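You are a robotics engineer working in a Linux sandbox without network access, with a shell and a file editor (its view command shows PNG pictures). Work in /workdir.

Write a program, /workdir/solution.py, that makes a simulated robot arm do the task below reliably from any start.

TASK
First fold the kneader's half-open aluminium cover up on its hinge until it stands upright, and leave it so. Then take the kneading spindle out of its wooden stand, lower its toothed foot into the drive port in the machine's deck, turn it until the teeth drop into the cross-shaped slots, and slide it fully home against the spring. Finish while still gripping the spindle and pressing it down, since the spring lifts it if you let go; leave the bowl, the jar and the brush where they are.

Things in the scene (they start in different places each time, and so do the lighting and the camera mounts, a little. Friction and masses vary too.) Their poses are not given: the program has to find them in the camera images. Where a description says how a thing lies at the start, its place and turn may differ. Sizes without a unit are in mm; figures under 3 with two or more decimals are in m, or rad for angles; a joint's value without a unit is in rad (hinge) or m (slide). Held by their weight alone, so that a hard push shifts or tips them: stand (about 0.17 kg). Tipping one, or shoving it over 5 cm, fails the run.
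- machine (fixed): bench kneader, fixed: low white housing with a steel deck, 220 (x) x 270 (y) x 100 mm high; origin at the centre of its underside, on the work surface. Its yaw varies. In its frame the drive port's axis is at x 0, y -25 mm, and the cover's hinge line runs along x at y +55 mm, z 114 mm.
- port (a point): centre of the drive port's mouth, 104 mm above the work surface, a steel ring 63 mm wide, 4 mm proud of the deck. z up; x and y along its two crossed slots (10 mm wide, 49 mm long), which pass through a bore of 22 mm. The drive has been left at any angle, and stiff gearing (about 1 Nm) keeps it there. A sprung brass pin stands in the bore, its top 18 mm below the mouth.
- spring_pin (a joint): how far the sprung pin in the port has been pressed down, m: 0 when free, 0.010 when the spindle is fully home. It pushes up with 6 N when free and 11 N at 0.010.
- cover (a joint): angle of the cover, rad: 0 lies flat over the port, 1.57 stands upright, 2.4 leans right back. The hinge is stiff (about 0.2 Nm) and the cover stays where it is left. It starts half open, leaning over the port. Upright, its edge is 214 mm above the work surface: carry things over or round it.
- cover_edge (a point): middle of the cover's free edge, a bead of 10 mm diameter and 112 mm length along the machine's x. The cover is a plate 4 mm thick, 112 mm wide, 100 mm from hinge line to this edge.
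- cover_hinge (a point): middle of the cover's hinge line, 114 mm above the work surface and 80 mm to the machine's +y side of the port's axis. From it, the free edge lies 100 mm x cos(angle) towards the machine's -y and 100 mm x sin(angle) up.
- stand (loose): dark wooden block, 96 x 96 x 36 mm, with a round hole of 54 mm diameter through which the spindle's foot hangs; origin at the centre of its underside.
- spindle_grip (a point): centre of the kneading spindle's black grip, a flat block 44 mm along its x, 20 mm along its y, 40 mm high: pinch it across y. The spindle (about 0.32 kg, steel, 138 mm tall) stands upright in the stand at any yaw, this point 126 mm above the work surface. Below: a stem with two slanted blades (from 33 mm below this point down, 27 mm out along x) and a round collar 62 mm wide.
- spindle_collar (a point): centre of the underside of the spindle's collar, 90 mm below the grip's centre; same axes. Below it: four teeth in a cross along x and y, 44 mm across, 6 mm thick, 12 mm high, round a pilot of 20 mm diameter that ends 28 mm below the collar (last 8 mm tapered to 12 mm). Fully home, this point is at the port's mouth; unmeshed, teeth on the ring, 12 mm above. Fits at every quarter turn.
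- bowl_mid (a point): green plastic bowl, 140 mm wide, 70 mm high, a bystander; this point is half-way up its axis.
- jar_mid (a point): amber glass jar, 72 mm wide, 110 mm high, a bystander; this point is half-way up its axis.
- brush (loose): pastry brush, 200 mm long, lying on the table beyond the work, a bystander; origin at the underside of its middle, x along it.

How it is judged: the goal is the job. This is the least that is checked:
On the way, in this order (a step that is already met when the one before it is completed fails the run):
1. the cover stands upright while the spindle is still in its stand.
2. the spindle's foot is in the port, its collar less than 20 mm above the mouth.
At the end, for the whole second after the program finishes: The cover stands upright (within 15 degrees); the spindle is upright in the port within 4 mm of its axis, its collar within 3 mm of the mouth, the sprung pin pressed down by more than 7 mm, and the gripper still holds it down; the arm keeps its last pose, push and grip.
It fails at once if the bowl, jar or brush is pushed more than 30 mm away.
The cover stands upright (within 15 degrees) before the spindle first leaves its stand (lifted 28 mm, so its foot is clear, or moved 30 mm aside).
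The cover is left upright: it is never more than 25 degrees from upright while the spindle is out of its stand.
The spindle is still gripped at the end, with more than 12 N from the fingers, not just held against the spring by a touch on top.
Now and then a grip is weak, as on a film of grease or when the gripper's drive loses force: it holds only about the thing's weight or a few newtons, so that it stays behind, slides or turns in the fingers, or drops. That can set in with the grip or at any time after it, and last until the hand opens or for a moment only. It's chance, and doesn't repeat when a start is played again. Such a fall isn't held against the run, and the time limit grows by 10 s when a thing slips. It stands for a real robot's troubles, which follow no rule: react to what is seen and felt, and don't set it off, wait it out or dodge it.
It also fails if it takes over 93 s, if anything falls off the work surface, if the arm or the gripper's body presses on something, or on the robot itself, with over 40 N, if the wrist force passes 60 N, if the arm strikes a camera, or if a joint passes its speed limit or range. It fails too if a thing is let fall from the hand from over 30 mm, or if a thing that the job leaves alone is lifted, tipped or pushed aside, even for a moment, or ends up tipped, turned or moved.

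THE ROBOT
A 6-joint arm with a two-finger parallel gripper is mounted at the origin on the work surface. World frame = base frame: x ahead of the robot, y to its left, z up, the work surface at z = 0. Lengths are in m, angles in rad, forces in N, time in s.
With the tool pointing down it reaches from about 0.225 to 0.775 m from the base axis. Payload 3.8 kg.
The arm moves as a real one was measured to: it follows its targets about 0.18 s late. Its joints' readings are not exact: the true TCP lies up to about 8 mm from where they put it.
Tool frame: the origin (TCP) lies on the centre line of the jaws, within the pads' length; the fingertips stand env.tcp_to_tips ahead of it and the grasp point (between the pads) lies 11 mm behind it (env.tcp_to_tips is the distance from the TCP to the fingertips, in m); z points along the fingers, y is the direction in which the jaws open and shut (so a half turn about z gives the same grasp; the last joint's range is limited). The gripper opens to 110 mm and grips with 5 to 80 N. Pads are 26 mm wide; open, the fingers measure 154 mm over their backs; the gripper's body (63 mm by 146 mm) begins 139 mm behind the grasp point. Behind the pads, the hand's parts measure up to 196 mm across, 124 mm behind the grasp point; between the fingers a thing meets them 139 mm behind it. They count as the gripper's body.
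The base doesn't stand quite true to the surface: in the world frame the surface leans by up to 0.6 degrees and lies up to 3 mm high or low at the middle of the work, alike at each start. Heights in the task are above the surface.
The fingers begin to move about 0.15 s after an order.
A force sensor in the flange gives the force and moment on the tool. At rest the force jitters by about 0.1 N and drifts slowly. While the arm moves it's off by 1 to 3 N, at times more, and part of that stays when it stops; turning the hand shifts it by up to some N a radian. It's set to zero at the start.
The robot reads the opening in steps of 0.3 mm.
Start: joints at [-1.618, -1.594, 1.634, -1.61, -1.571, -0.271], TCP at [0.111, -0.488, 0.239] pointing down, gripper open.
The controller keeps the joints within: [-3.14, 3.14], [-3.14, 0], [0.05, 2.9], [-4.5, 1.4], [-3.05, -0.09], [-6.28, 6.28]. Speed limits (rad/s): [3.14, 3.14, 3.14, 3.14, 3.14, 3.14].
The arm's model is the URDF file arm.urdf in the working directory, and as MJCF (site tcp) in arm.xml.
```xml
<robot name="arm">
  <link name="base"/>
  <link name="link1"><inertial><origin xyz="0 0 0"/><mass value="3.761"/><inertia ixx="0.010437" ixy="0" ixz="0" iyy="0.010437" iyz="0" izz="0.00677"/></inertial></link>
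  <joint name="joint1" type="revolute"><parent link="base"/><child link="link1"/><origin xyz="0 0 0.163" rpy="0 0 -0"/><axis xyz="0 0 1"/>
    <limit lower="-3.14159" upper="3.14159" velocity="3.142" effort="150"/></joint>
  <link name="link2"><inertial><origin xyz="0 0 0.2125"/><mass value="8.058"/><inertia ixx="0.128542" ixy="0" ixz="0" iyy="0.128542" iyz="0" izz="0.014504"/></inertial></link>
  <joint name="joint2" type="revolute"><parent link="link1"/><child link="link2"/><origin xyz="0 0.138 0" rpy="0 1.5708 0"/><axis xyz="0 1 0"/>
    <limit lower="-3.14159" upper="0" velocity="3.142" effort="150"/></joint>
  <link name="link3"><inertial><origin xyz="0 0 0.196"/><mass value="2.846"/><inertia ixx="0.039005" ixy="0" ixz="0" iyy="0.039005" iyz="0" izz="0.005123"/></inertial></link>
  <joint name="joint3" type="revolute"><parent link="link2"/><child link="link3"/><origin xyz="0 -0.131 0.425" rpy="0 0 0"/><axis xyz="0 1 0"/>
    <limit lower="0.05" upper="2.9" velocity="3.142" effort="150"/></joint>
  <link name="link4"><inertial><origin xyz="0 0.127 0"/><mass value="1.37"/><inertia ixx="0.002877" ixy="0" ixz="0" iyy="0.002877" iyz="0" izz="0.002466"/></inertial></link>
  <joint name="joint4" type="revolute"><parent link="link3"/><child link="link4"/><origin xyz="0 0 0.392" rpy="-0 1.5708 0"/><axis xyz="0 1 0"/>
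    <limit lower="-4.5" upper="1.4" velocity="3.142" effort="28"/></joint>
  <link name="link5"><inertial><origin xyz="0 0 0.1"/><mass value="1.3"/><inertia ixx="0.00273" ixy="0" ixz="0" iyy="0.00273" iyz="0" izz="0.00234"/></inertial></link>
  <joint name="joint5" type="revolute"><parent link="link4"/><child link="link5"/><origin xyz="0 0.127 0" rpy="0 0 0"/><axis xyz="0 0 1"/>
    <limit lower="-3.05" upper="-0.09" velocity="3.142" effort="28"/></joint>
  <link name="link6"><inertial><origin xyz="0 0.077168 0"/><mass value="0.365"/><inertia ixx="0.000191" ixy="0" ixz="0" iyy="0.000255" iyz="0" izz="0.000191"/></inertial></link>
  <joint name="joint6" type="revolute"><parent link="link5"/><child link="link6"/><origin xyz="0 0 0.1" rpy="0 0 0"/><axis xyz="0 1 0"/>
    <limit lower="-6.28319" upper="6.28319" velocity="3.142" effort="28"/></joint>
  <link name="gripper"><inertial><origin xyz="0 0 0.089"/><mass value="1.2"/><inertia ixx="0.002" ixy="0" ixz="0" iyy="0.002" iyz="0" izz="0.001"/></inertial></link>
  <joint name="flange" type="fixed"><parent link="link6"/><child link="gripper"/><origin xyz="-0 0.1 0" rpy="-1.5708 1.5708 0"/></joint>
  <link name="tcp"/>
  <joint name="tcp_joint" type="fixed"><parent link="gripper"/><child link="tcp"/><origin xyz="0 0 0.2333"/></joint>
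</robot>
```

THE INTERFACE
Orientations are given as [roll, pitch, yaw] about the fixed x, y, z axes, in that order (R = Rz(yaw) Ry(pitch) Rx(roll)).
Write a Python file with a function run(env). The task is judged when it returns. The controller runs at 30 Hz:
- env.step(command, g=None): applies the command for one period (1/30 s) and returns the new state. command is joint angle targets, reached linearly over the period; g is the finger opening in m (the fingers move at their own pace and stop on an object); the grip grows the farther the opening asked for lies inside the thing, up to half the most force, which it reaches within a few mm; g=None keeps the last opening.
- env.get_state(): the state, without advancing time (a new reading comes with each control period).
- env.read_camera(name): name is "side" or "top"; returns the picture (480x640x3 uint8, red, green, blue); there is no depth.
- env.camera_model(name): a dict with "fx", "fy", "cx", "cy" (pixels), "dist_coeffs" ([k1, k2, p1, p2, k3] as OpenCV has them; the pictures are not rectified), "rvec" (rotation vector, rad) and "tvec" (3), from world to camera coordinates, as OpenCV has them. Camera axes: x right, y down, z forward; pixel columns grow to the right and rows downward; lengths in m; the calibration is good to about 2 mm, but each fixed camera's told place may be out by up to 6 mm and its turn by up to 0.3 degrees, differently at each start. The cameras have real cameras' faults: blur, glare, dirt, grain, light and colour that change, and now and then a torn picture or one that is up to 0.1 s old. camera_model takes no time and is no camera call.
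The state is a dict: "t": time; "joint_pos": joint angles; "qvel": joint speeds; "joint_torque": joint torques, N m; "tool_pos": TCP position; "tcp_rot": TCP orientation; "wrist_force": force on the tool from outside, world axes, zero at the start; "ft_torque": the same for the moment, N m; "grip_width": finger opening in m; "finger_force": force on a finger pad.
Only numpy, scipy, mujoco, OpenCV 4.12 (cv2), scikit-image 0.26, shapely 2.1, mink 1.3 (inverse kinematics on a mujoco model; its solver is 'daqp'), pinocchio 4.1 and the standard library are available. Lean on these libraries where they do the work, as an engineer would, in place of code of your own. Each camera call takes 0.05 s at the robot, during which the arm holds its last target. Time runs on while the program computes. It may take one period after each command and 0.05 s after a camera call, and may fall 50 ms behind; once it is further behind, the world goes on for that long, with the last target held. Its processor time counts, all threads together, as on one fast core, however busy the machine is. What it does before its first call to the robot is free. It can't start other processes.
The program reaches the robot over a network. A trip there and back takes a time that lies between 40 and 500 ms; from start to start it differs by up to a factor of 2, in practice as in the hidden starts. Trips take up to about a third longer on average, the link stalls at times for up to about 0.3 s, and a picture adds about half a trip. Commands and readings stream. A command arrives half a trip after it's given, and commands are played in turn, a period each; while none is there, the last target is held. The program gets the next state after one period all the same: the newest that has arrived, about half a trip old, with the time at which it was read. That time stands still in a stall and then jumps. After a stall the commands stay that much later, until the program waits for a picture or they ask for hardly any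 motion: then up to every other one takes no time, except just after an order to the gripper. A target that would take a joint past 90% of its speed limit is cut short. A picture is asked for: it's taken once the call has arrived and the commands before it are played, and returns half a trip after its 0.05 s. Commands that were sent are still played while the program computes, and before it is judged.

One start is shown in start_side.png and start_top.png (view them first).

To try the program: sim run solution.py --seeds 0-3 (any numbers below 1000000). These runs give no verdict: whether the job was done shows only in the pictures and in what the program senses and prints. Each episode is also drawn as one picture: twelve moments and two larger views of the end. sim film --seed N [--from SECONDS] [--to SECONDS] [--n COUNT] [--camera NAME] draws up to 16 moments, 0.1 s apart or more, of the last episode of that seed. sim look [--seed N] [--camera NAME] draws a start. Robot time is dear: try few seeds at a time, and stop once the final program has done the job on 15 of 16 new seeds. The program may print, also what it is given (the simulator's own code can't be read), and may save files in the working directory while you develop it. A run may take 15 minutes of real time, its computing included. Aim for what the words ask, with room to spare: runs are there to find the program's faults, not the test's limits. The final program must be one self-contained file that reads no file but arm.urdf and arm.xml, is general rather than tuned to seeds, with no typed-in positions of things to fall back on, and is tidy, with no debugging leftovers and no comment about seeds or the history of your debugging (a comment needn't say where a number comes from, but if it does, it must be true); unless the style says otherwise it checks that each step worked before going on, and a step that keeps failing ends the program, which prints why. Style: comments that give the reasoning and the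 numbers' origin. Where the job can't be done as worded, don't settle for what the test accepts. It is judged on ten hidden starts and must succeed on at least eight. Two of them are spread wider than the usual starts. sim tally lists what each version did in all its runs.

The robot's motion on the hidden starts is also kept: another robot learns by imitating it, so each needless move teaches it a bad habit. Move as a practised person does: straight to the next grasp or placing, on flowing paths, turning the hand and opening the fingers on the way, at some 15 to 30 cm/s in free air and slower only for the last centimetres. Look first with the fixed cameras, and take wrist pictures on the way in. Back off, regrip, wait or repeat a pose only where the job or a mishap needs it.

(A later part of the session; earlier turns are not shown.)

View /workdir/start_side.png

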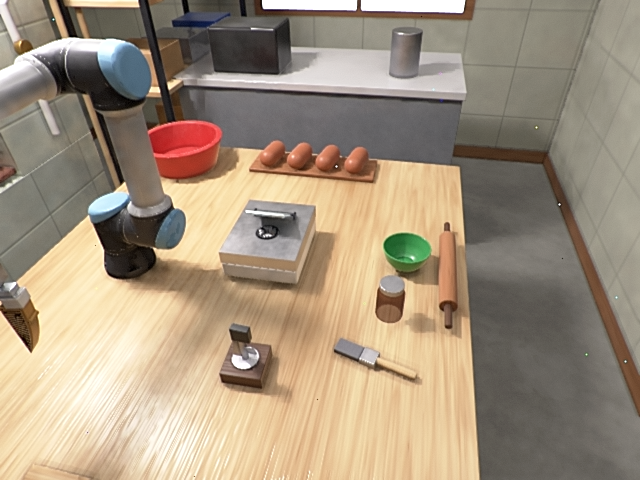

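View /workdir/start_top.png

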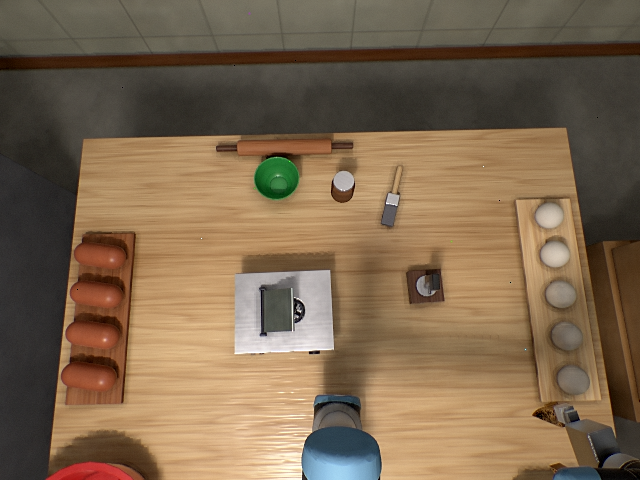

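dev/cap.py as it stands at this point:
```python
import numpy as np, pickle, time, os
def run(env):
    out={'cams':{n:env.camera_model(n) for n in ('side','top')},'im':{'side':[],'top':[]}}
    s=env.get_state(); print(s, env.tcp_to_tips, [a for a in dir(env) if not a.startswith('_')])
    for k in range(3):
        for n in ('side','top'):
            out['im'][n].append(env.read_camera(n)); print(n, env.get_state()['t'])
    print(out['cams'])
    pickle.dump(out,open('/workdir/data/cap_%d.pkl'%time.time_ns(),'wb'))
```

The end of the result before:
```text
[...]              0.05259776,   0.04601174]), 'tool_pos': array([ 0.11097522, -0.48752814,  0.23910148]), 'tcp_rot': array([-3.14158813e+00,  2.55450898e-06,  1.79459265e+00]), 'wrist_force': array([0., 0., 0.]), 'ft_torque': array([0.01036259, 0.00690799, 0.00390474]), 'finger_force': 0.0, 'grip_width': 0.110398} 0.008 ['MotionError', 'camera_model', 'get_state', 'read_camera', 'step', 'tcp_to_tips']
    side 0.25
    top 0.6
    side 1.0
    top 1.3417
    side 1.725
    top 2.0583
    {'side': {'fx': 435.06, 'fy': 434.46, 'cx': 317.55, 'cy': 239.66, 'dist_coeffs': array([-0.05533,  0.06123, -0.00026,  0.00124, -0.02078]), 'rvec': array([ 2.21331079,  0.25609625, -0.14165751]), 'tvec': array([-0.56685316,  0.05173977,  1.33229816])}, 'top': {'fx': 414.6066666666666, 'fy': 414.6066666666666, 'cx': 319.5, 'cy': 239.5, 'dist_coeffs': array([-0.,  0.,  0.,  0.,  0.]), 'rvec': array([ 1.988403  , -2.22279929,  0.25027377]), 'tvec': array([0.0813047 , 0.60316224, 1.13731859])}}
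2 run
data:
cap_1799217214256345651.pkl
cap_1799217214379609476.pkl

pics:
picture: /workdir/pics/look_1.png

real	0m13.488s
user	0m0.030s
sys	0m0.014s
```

```bash
cd /workdir; for s in 3 4 5 6; do sim look --seed $s; done; ls pics; python -c "
import cv2;print(cv2.imread('pics/look_1.png').shape)"
```

View /workdir/pics/look_1.png

```text
picture: /workdir/pics/look_2.png
picture: /workdir/pics/look_3.png
picture: /workdir/pics/look_4.png
picture: /workdir/pics/look_5.png
look_1.png
look_2.png
look_3.png
look_4.png
look_5.png
(480, 640, 3)
```

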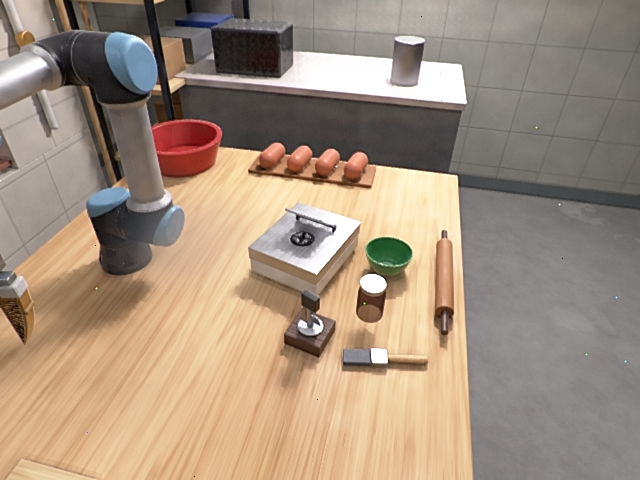

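```bash
cd /workdir; for s in 2 3 4 5 6 7; do sim look --seed $s --camera top; done; cat > dev/m.py <<'E'
import cv2,numpy as np,pickle,glob
ims=[cv2.imread(f'pics/look_{i}.png') for i in range(6,12)]
cv2.imwrite('pics/m1.png',np.vstack([np.hstack(ims[:3]),np.hstack(ims[3:])]))
d=pickle.load(open(sorted(glob.glob('data/cap*'))[0],'rb'))
a=d['im']['side'][0][180:400,180:400,::-1]; b=d['im']['top'][0][200:420,225:445,::-1]
cv2.imwrite('pics/m2.png',cv2.resize(np.hstack([a,b]),None,fx=4,fy=4,interpolation=cv2.INTER_CUBIC))
E
python dev/m.py
```

View /workdir/pics/m1.png

View /workdir/pics/m2.png

```text
picture: /workdir/pics/look_6.png
picture: /workdir/pics/look_7.png
picture: /workdir/pics/look_8.png
picture: /workdir/pics/look_9.png
picture: /workdir/pics/look_10.png
picture: /workdir/pics/look_11.png
```

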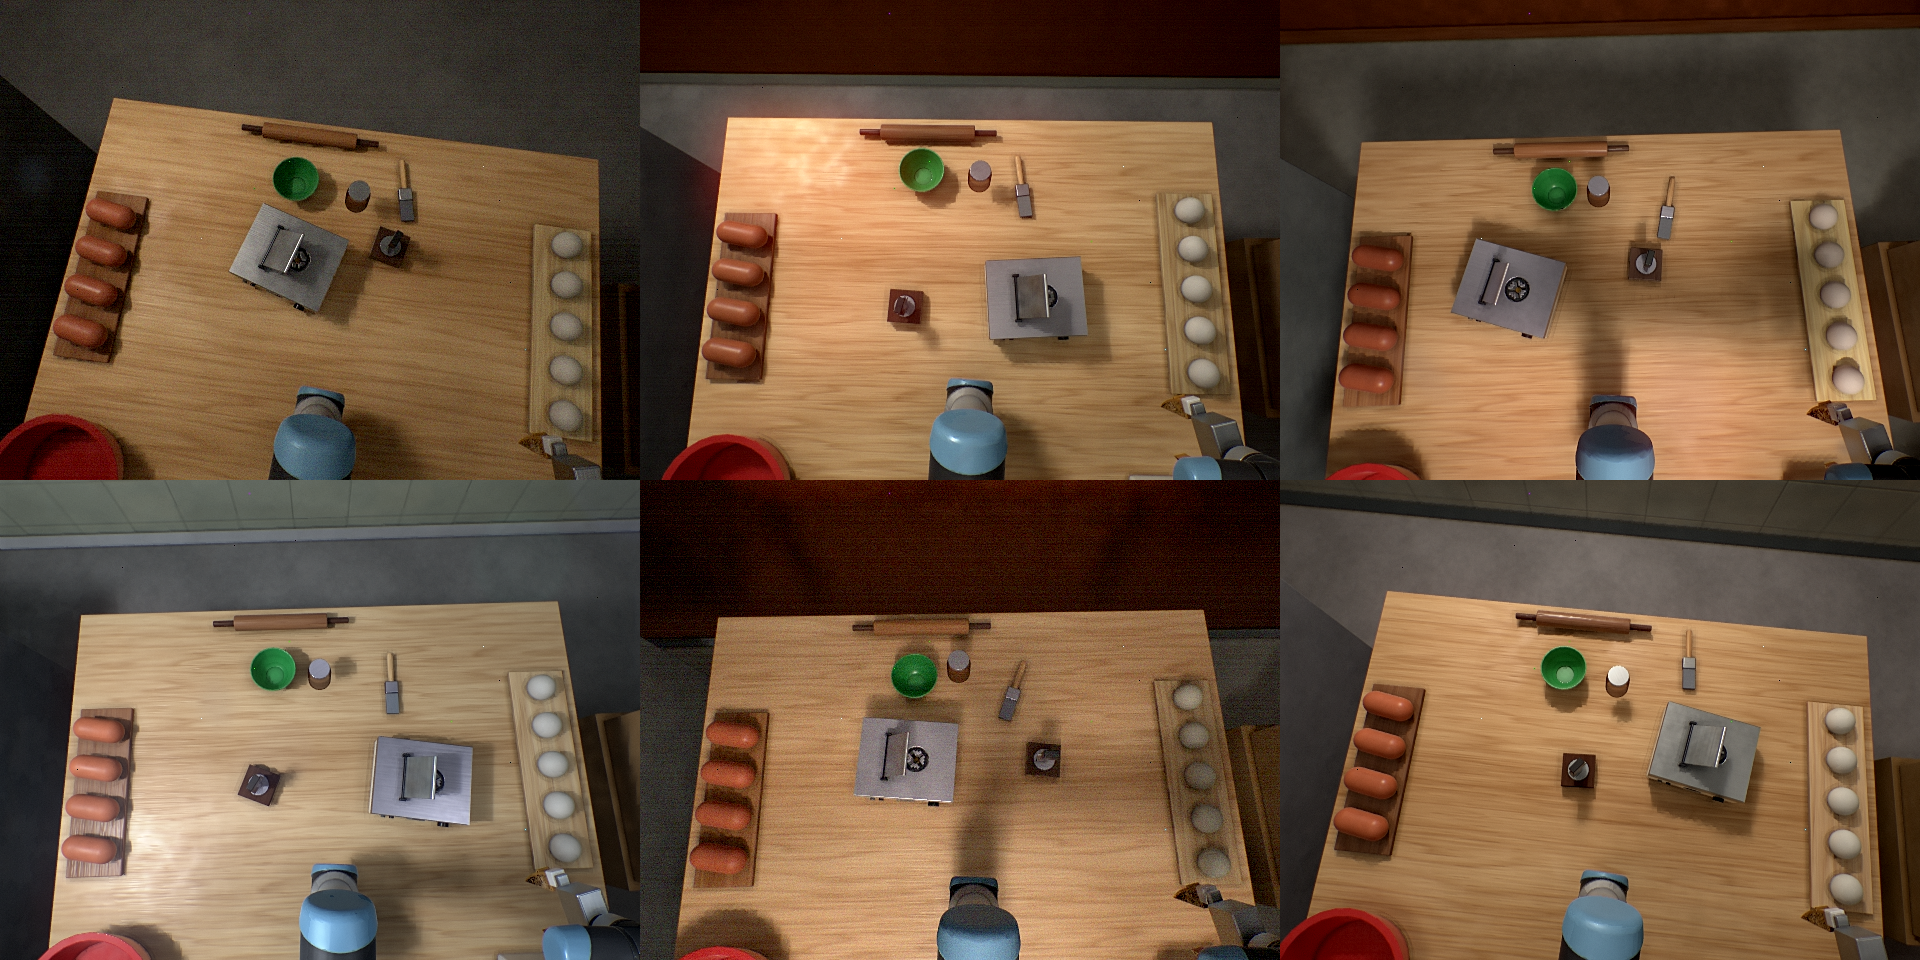

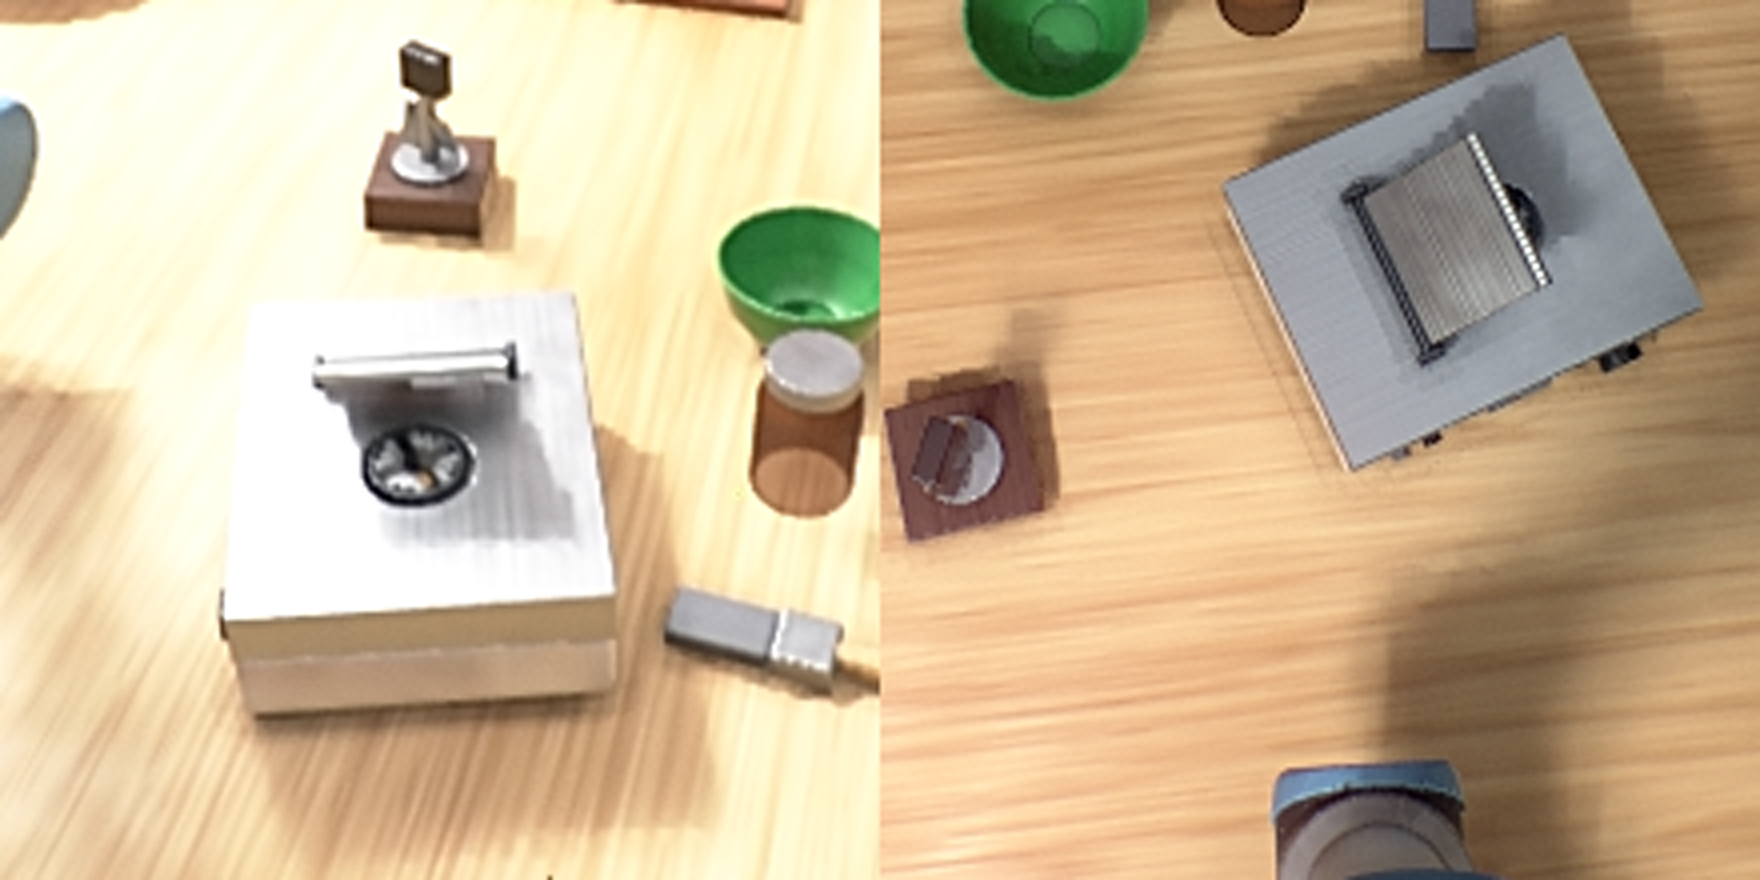

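```bash
cd /workdir; cat > dev/cap.py <<'E'
import numpy as np, pickle, time, os
def run(env):
    out={'cams':{n:env.camera_model(n) for n in ('side','top')},'im':{'side':[],'top':[]}}
    for n in ('side','top'):
        out['im'][n].append(env.read_camera(n))
    tag='%.5f'%abs(out['cams']['top']['tvec'][1]); print(tag, env.get_state()['t'])
    pickle.dump(out,open('/workdir/data/cap_%s.pkl'%tag,'wb'))
E
sim run dev/cap.py --seeds 2-23 > dev/cap.log; python - <<'E'
import re,os,glob,pickle,cv2,numpy as np
t=open('/workdir/dev/cap.log').read()
for s,tag,tt in re.findall(r'seed (\d+):.*?printed:\s+([\d.]+) ([\d.]+)',t,re.S):
    os.rename(f'data/cap_{tag}.pkl',f'data/s{int(s)}.pkl'); print(s,tt,end='; ')
for f in glob.glob('data/cap_*'):
    d=pickle.load(open(f,'rb')); os.rename(f,'data/s0.pkl' if abs(d['cams']['top']['tvec'][0]-0.009777)<1e-4 else 'data/s1.pkl')
for s in range(24):
    d=pickle.load(open(f'data/s{s}.pkl','rb'))
    print(s,[ (-cv2.Rodrigues(c['rvec'])[0].T@c['tvec']).round(3) for c in d['cams'].values()])
for n in ('side','top'):
    ims=[pickle.load(open(f'data/s{s}.pkl','rb'))['im'][n][0][150:430,170:500,::-1] for s in range(24)]
    cv2.imwrite(f'pics/m_{n}.png',np.vstack([np.hstack(ims[i*6:i*6+6]) for i in range(4)]))
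E
```

View /workdir/pics/m_side.png

View /workdir/pics/m_top.png

```text
2 0.5917; 3 0.65; 4 0.7333; 5 0.7583; 6 0.5917; 7 0.8583; 8 0.925; 9 0.8417; 10 0.8167; 11 0.6833; 12 0.55; 13 0.6333; 14 0.625; 15 0.625; 16 0.55; 17 0.7833; 18 0.6; 19 0.7583; 20 0.95; 21 0.6083; 22 0.6667; 23 0.7167; 0 [array([ 0.784, -0.861,  0.849]), array([0.343, 0.023, 1.261])]
1 [array([ 0.8  , -0.863,  0.845]), array([0.343, 0.044, 1.243])]
2 [array([ 0.785, -0.852,  0.853]), array([0.34 , 0.015, 1.244])]
3 [array([ 0.801, -0.85 ,  0.842]), array([0.37 , 0.012, 1.277])]
4 [array([ 0.777, -0.852,  0.843]), array([0.359, 0.015, 1.267])]
5 [array([ 0.79 , -0.864,  0.863]), array([0.347, 0.023, 1.274])]
6 [array([ 0.785, -0.837,  0.836]), array([0.338, 0.028, 1.241])]
7 [array([ 0.776, -0.867,  0.843]), array([0.328, 0.023, 1.251])]
8 [array([ 0.808, -0.843,  0.844]), array([0.343, 0.038, 1.277])]
9 [array([ 0.776, -0.84 ,  0.847]), array([0.357, 0.018, 1.26 ])]
10 [array([ 0.794, -0.837,  0.842]), array([0.339, 0.016, 1.264])]
11 [array([ 0.8  , -0.875,  0.853]), array([0.354, 0.025, 1.277])]
12 [array([ 0.802, -0.84 ,  0.863]), array([0.351, 0.037, 1.248])]
13 [array([ 0.807, -0.86 ,  0.855]), array([0.367, 0.034, 1.272])]
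14 [array([ 0.777, -0.869,  0.858]), array([0.372, 0.039, 1.252])]
15 [array([ 0.804, -0.857,  0.844]), array([0.372, 0.012, 1.27 ])]
16 [array([ 0.78 , -0.841,  0.83 ]), array([0.33 , 0.024, 1.242])]
17 [array([ 0.803, -0.856,  0.831]), array([0.347, 0.052, 1.271])]
18 [array([ 0.786, -0.855,  0.829]), array([0.374, 0.029, 1.261])]
19 [array([ 0.793, -0.862,  0.847]), array([0.364, 0.025, 1.266])]
20 [array([ 0.792, -0.867,  0.826]), array([0.342, 0.04 , 1.284])]
21 [array([ 0.783, -0.846,  0.821]), array([0.369, 0.036, 1.282])]
22 [array([ 0.786, -0.86 ,  0.843]), array([0.338, 0.014, 1.255])]
23 [array([ 0.811, -0.868,  0.841]), array([0.35 , 0.007, 1.247])]
```

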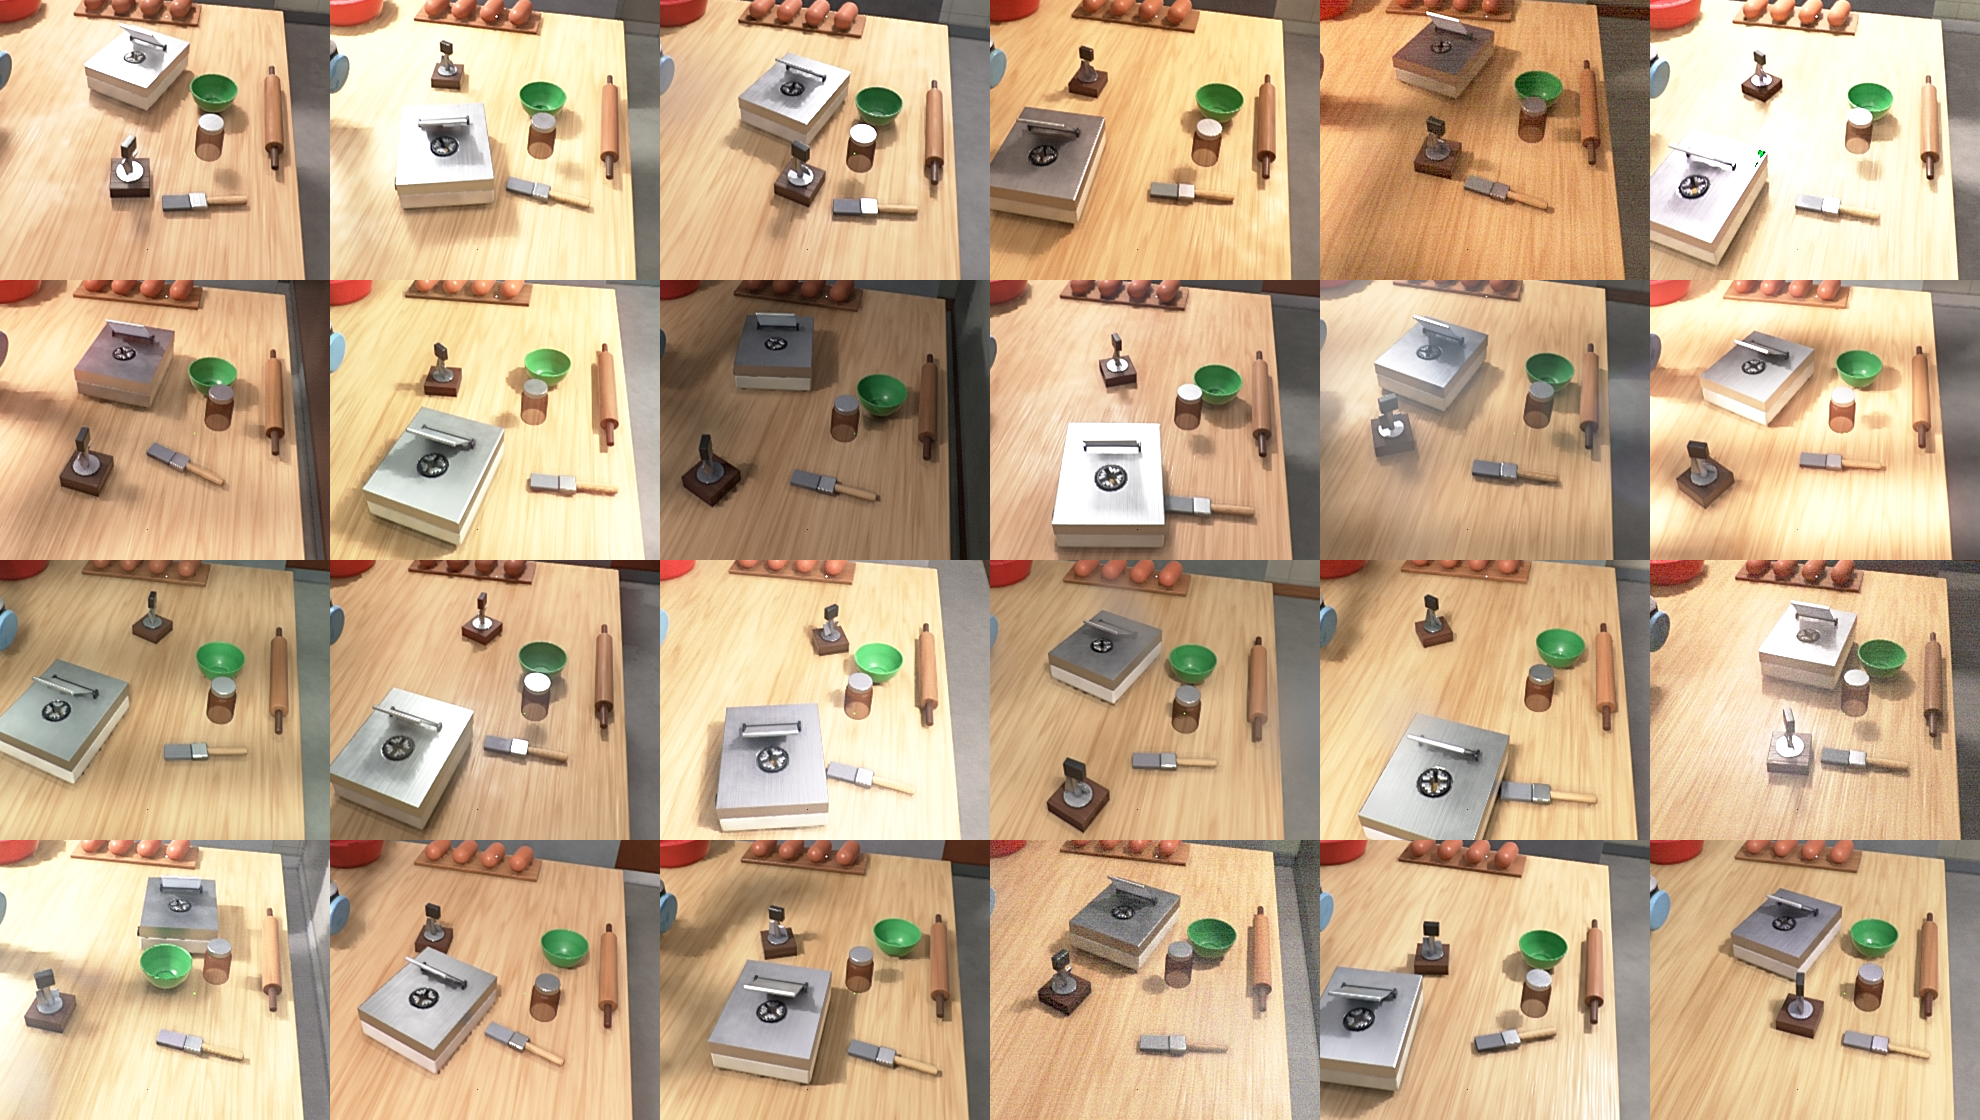

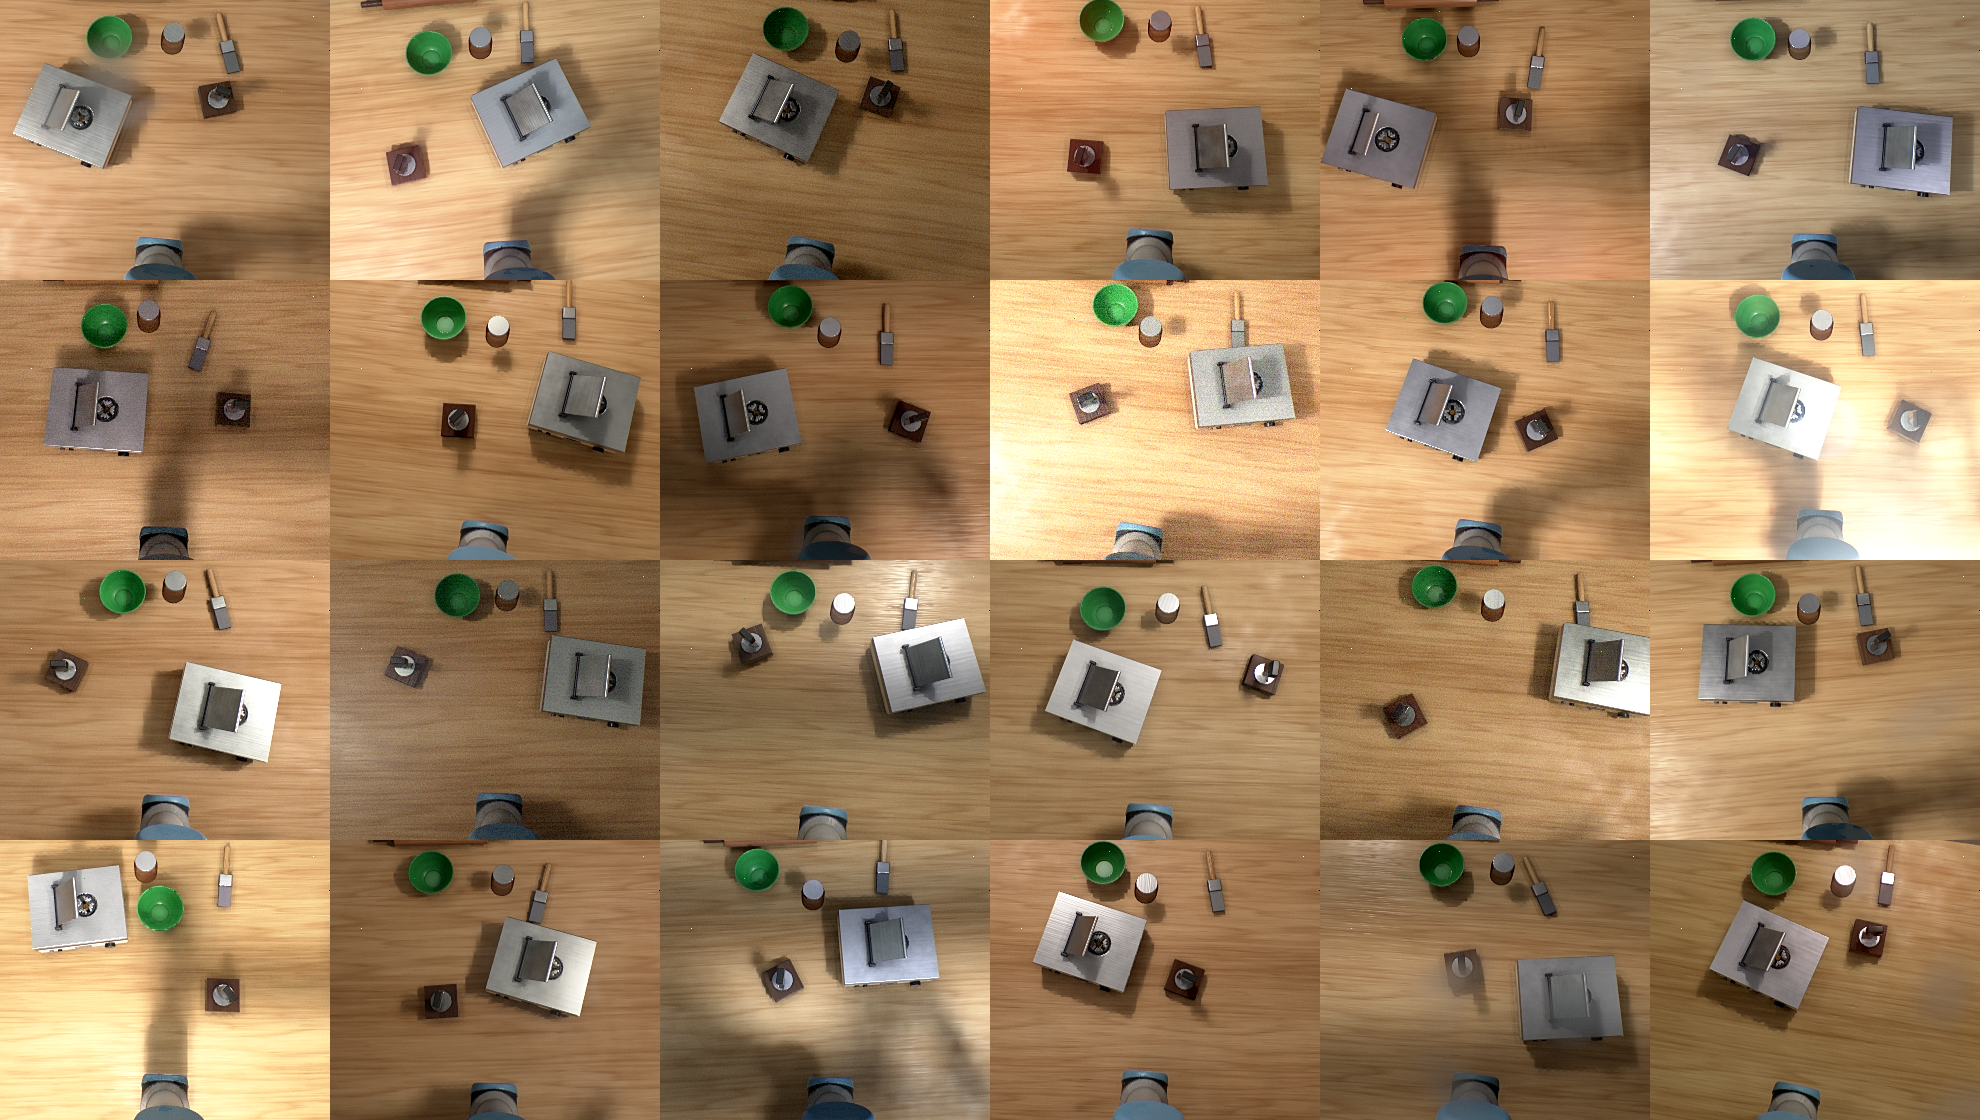

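```bash
cd /workdir; cat > dev/v0.py <<'E'
import numpy as np, cv2, pickle, time
class View:
    def __init__(s, model, rgb):
        s.K=np.array([[model['fx'],0,model['cx']],[0,model['fy'],model['cy']],[0,0,1.]])
        R=cv2.Rodrigues(np.asarray(model['rvec'],float))[0]; t=np.asarray(model['tvec'],float)
        s.P=s.K@np.c_[R,t]; s.eye=-R.T@t
        m=cv2.initUndistortRectifyMap(s.K,np.asarray(model['dist_coeffs'],float),None,s.K,(640,480),cv2.CV_32FC1)
        s.rgb=cv2.remap(rgb,*m,cv2.INTER_CUBIC,borderMode=cv2.BORDER_REPLICATE)
        s.log=np.log(s.rgb.astype(np.float32)+20)
    def project(s,p):
        h=p@s.P[:,:3].T+s.P[:,3]; return h[...,:2]/h[...,2:]
    def plan(s,img,c,z,yaw,res,n,flags=cv2.INTER_LINEAR):
        co,si=np.cos(yaw)*res,np.sin(yaw)*res; h=(n-1)/2
        A=np.array([[co,-si,c[0]-h*(co-si)],[si,co,c[1]-h*(si+co)],[0,0,z],[0,0,1]])
        return cv2.warpPerspective(img,s.P@A,(n,n),flags=flags|cv2.WARP_INVERSE_MAP,borderMode=cv2.BORDER_REPLICATE),A
def box(f,w,h): return cv2.boxFilter(f,-1,(w|1,h|1))
def coarse_machine(top):
    f=cv2.GaussianBlur(top.log[...,2]-top.log[...,0],(0,0),1)
    best=(-9,)
    res=.005;n=240
    for yaw in np.radians(np.arange(-90,90,4)):
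        im,A=top.plan(f,(.55,0),.1,yaw,res,n)
        gx=box(np.roll(im,-1,1)-np.roll(im,1,1),1,50); gy=box(np.roll(im,-1,0)-np.roll(im,1,0),40,1)
        sides=np.stack([np.roll(gx,22,1),-np.roll(gx,-22,1),np.roll(gy,27,0),-np.roll(gy,-27,0)])
        sc=np.sqrt(np.maximum(sides,0)).sum(0)
        j,i=np.unravel_index(sc.argmax(),sc.shape)
        if sc[j,i]>best[0]: best=(sc[j,i],*(A@[i,j,1])[:2],yaw)
    return best
def coarse_stand(top):
    f=cv2.GaussianBlur(top.log[...,1],(0,0),.8)
    res=.004;n=260;best=(-9,)
    for yaw in np.radians(np.arange(0,90,10)):
        im,A=top.plan(f,(.55,0),.036,yaw,res,n)
        gx=box(np.roll(im,-2,1)-np.roll(im,2,1),1,21); gy=box(np.roll(im,-2,0)-np.roll(im,2,0),21,1)
        sides=np.stack([-np.roll(gx,12,1),np.roll(gx,-12,1),-np.roll(gy,12,0),np.roll(gy,-12,0)])
        sc=np.sqrt(np.maximum(sides,0)).sum(0)
        j,i=np.unravel_index(sc.argmax(),sc.shape)
        if sc[j,i]>best[0]: best=(sc[j,i],*(A@[i,j,1])[:2],yaw)
    return best
def crop(v,p,h,k):
    u=v.project(np.array(p)).round().astype(int)
    c=cv2.getRectSubPix(v.rgb,(2*h,2*h),tuple(map(float,u))).astype(float)
    c=np.clip(c*240/np.percentile(c,98),0,255).astype(np.uint8)
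    return cv2.resize(c,None,fx=k,fy=k,interpolation=cv2.INTER_CUBIC)[...,::-1]
if __name__=='__main__':
    A=[];B=[]
    for s in range(24):
        d=pickle.load(open(f'data/s{s}.pkl','rb'))
        top=View(d['cams']['top'],d['im']['top'][0]);side=View(d['cams']['side'],d['im']['side'][0])
        t=time.time();m=coarse_machine(top);st=coarse_stand(top)
        print(s,np.round(m,3),np.round(st,3),time.time()-t)
        A.append(np.hstack([crop(v,[m[1],m[2],.12],40,4) for v in (top,side)]))
        B.append(np.hstack([crop(v,[st[1],st[2],.07],40,4) for v in (top,side)]))
    for n,L in (('a',A),('b',B)):
        cv2.imwrite(f'pics/{n}.png',np.vstack([np.hstack(L[i*3:i*3+3]) for i in range(4)]))
E
python dev/v0.py
```

View /workdir/pics/a.png

View /workdir/pics/b.png

```text
0 [ 2.112  0.526  0.242 -0.314] [ 3.078  0.588 -0.178  0.175] 0.262728214263916
1 [ 2.523  0.522 -0.117  0.314] [ 2.871  1.02  -0.466  0.   ] 0.3074674606323242
2 [ 2.764  0.536  0.128 -0.314] [ 3.452  0.614 -0.155  1.396] 0.2808971405029297
3 [ 2.508  0.414 -0.197  0.035] [ 3.602  1.189 -0.174  0.524] 0.28609728813171387
4 [ 2.766  0.489  0.275 -0.314] [ 2.581  0.556 -0.117  1.396] 0.23016691207885742
5 [ 2.221  0.414 -0.268 -0.175] [3.302 0.419 0.195 1.222] 0.22867298126220703
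6 [ 2.608  0.504  0.163 -0.105] [ 3.508  0.508 -0.226  1.396] 0.2581956386566162
7 [ 2.597  0.547 -0.261 -0.175] [3.889 0.46  0.09  0.   ] 0.2894115447998047
8 [2.803 0.47  0.207 0.175] [ 3.682  0.45  -0.268  1.222] 0.29710960388183594
9 [ 2.273  0.603 -0.257  0.175] [2.777 0.508 0.172 0.524] 0.2268989086151123
10 [ 2.821  0.484  0.117 -0.244] [ 3.641  0.453 -0.155  0.524] 0.30019593238830566
11 [ 1.91   0.466  0.088 -0.314] [ 2.062  0.435 -0.283  1.047] 0.2831869125366211
12 [ 2.661  0.417 -0.17  -0.244] [ 3.021 -0.107  0.057  0.698] 0.273392915725708
13 [ 2.536  0.502 -0.288 -0.175] [ 2.317 -0.114 -0.067  0.873] 0.2846715450286865
14 [ 2.171  0.053 -0.037  1.292] [2.597 1.09  0.378 1.396] 0.2873969078063965
15 [ 2.366  0.494  0.126 -0.314] [2.688 0.529 0.146 1.222] 0.27666330337524414
16 [ 2.446  0.592 -0.344 -0.105] [3.172 0.414 0.215 0.524] 0.28529787063598633
17 [ 2.52   0.571  0.176 -0.105] [ 2.871  0.601 -0.208  0.175] 0.27576231956481934
18 [2.331 0.664 0.231 0.105] [ 3.253  0.4   -0.186  0.   ] 0.2638828754425049
19 [ 2.363  0.513 -0.154 -0.314] [3.386 0.42  0.138 0.   ] 0.22002625465393066
20 [ 2.498  0.555 -0.207  0.035] [2.983 0.47  0.109 0.349] 0.2729647159576416
21 [ 2.6    0.557  0.158 -0.314] [ 3.64   0.452 -0.124  1.222] 0.2596449851989746
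22 [ 2.465  0.409 -0.259  0.105] [ 3.028 -0.109 -0.061  0.873] 0.2755742073059082
23 [ 2.777  0.53   0.116 -0.244] [ 3.246  0.628 -0.158  0.   ] 0.2630312442779541
```

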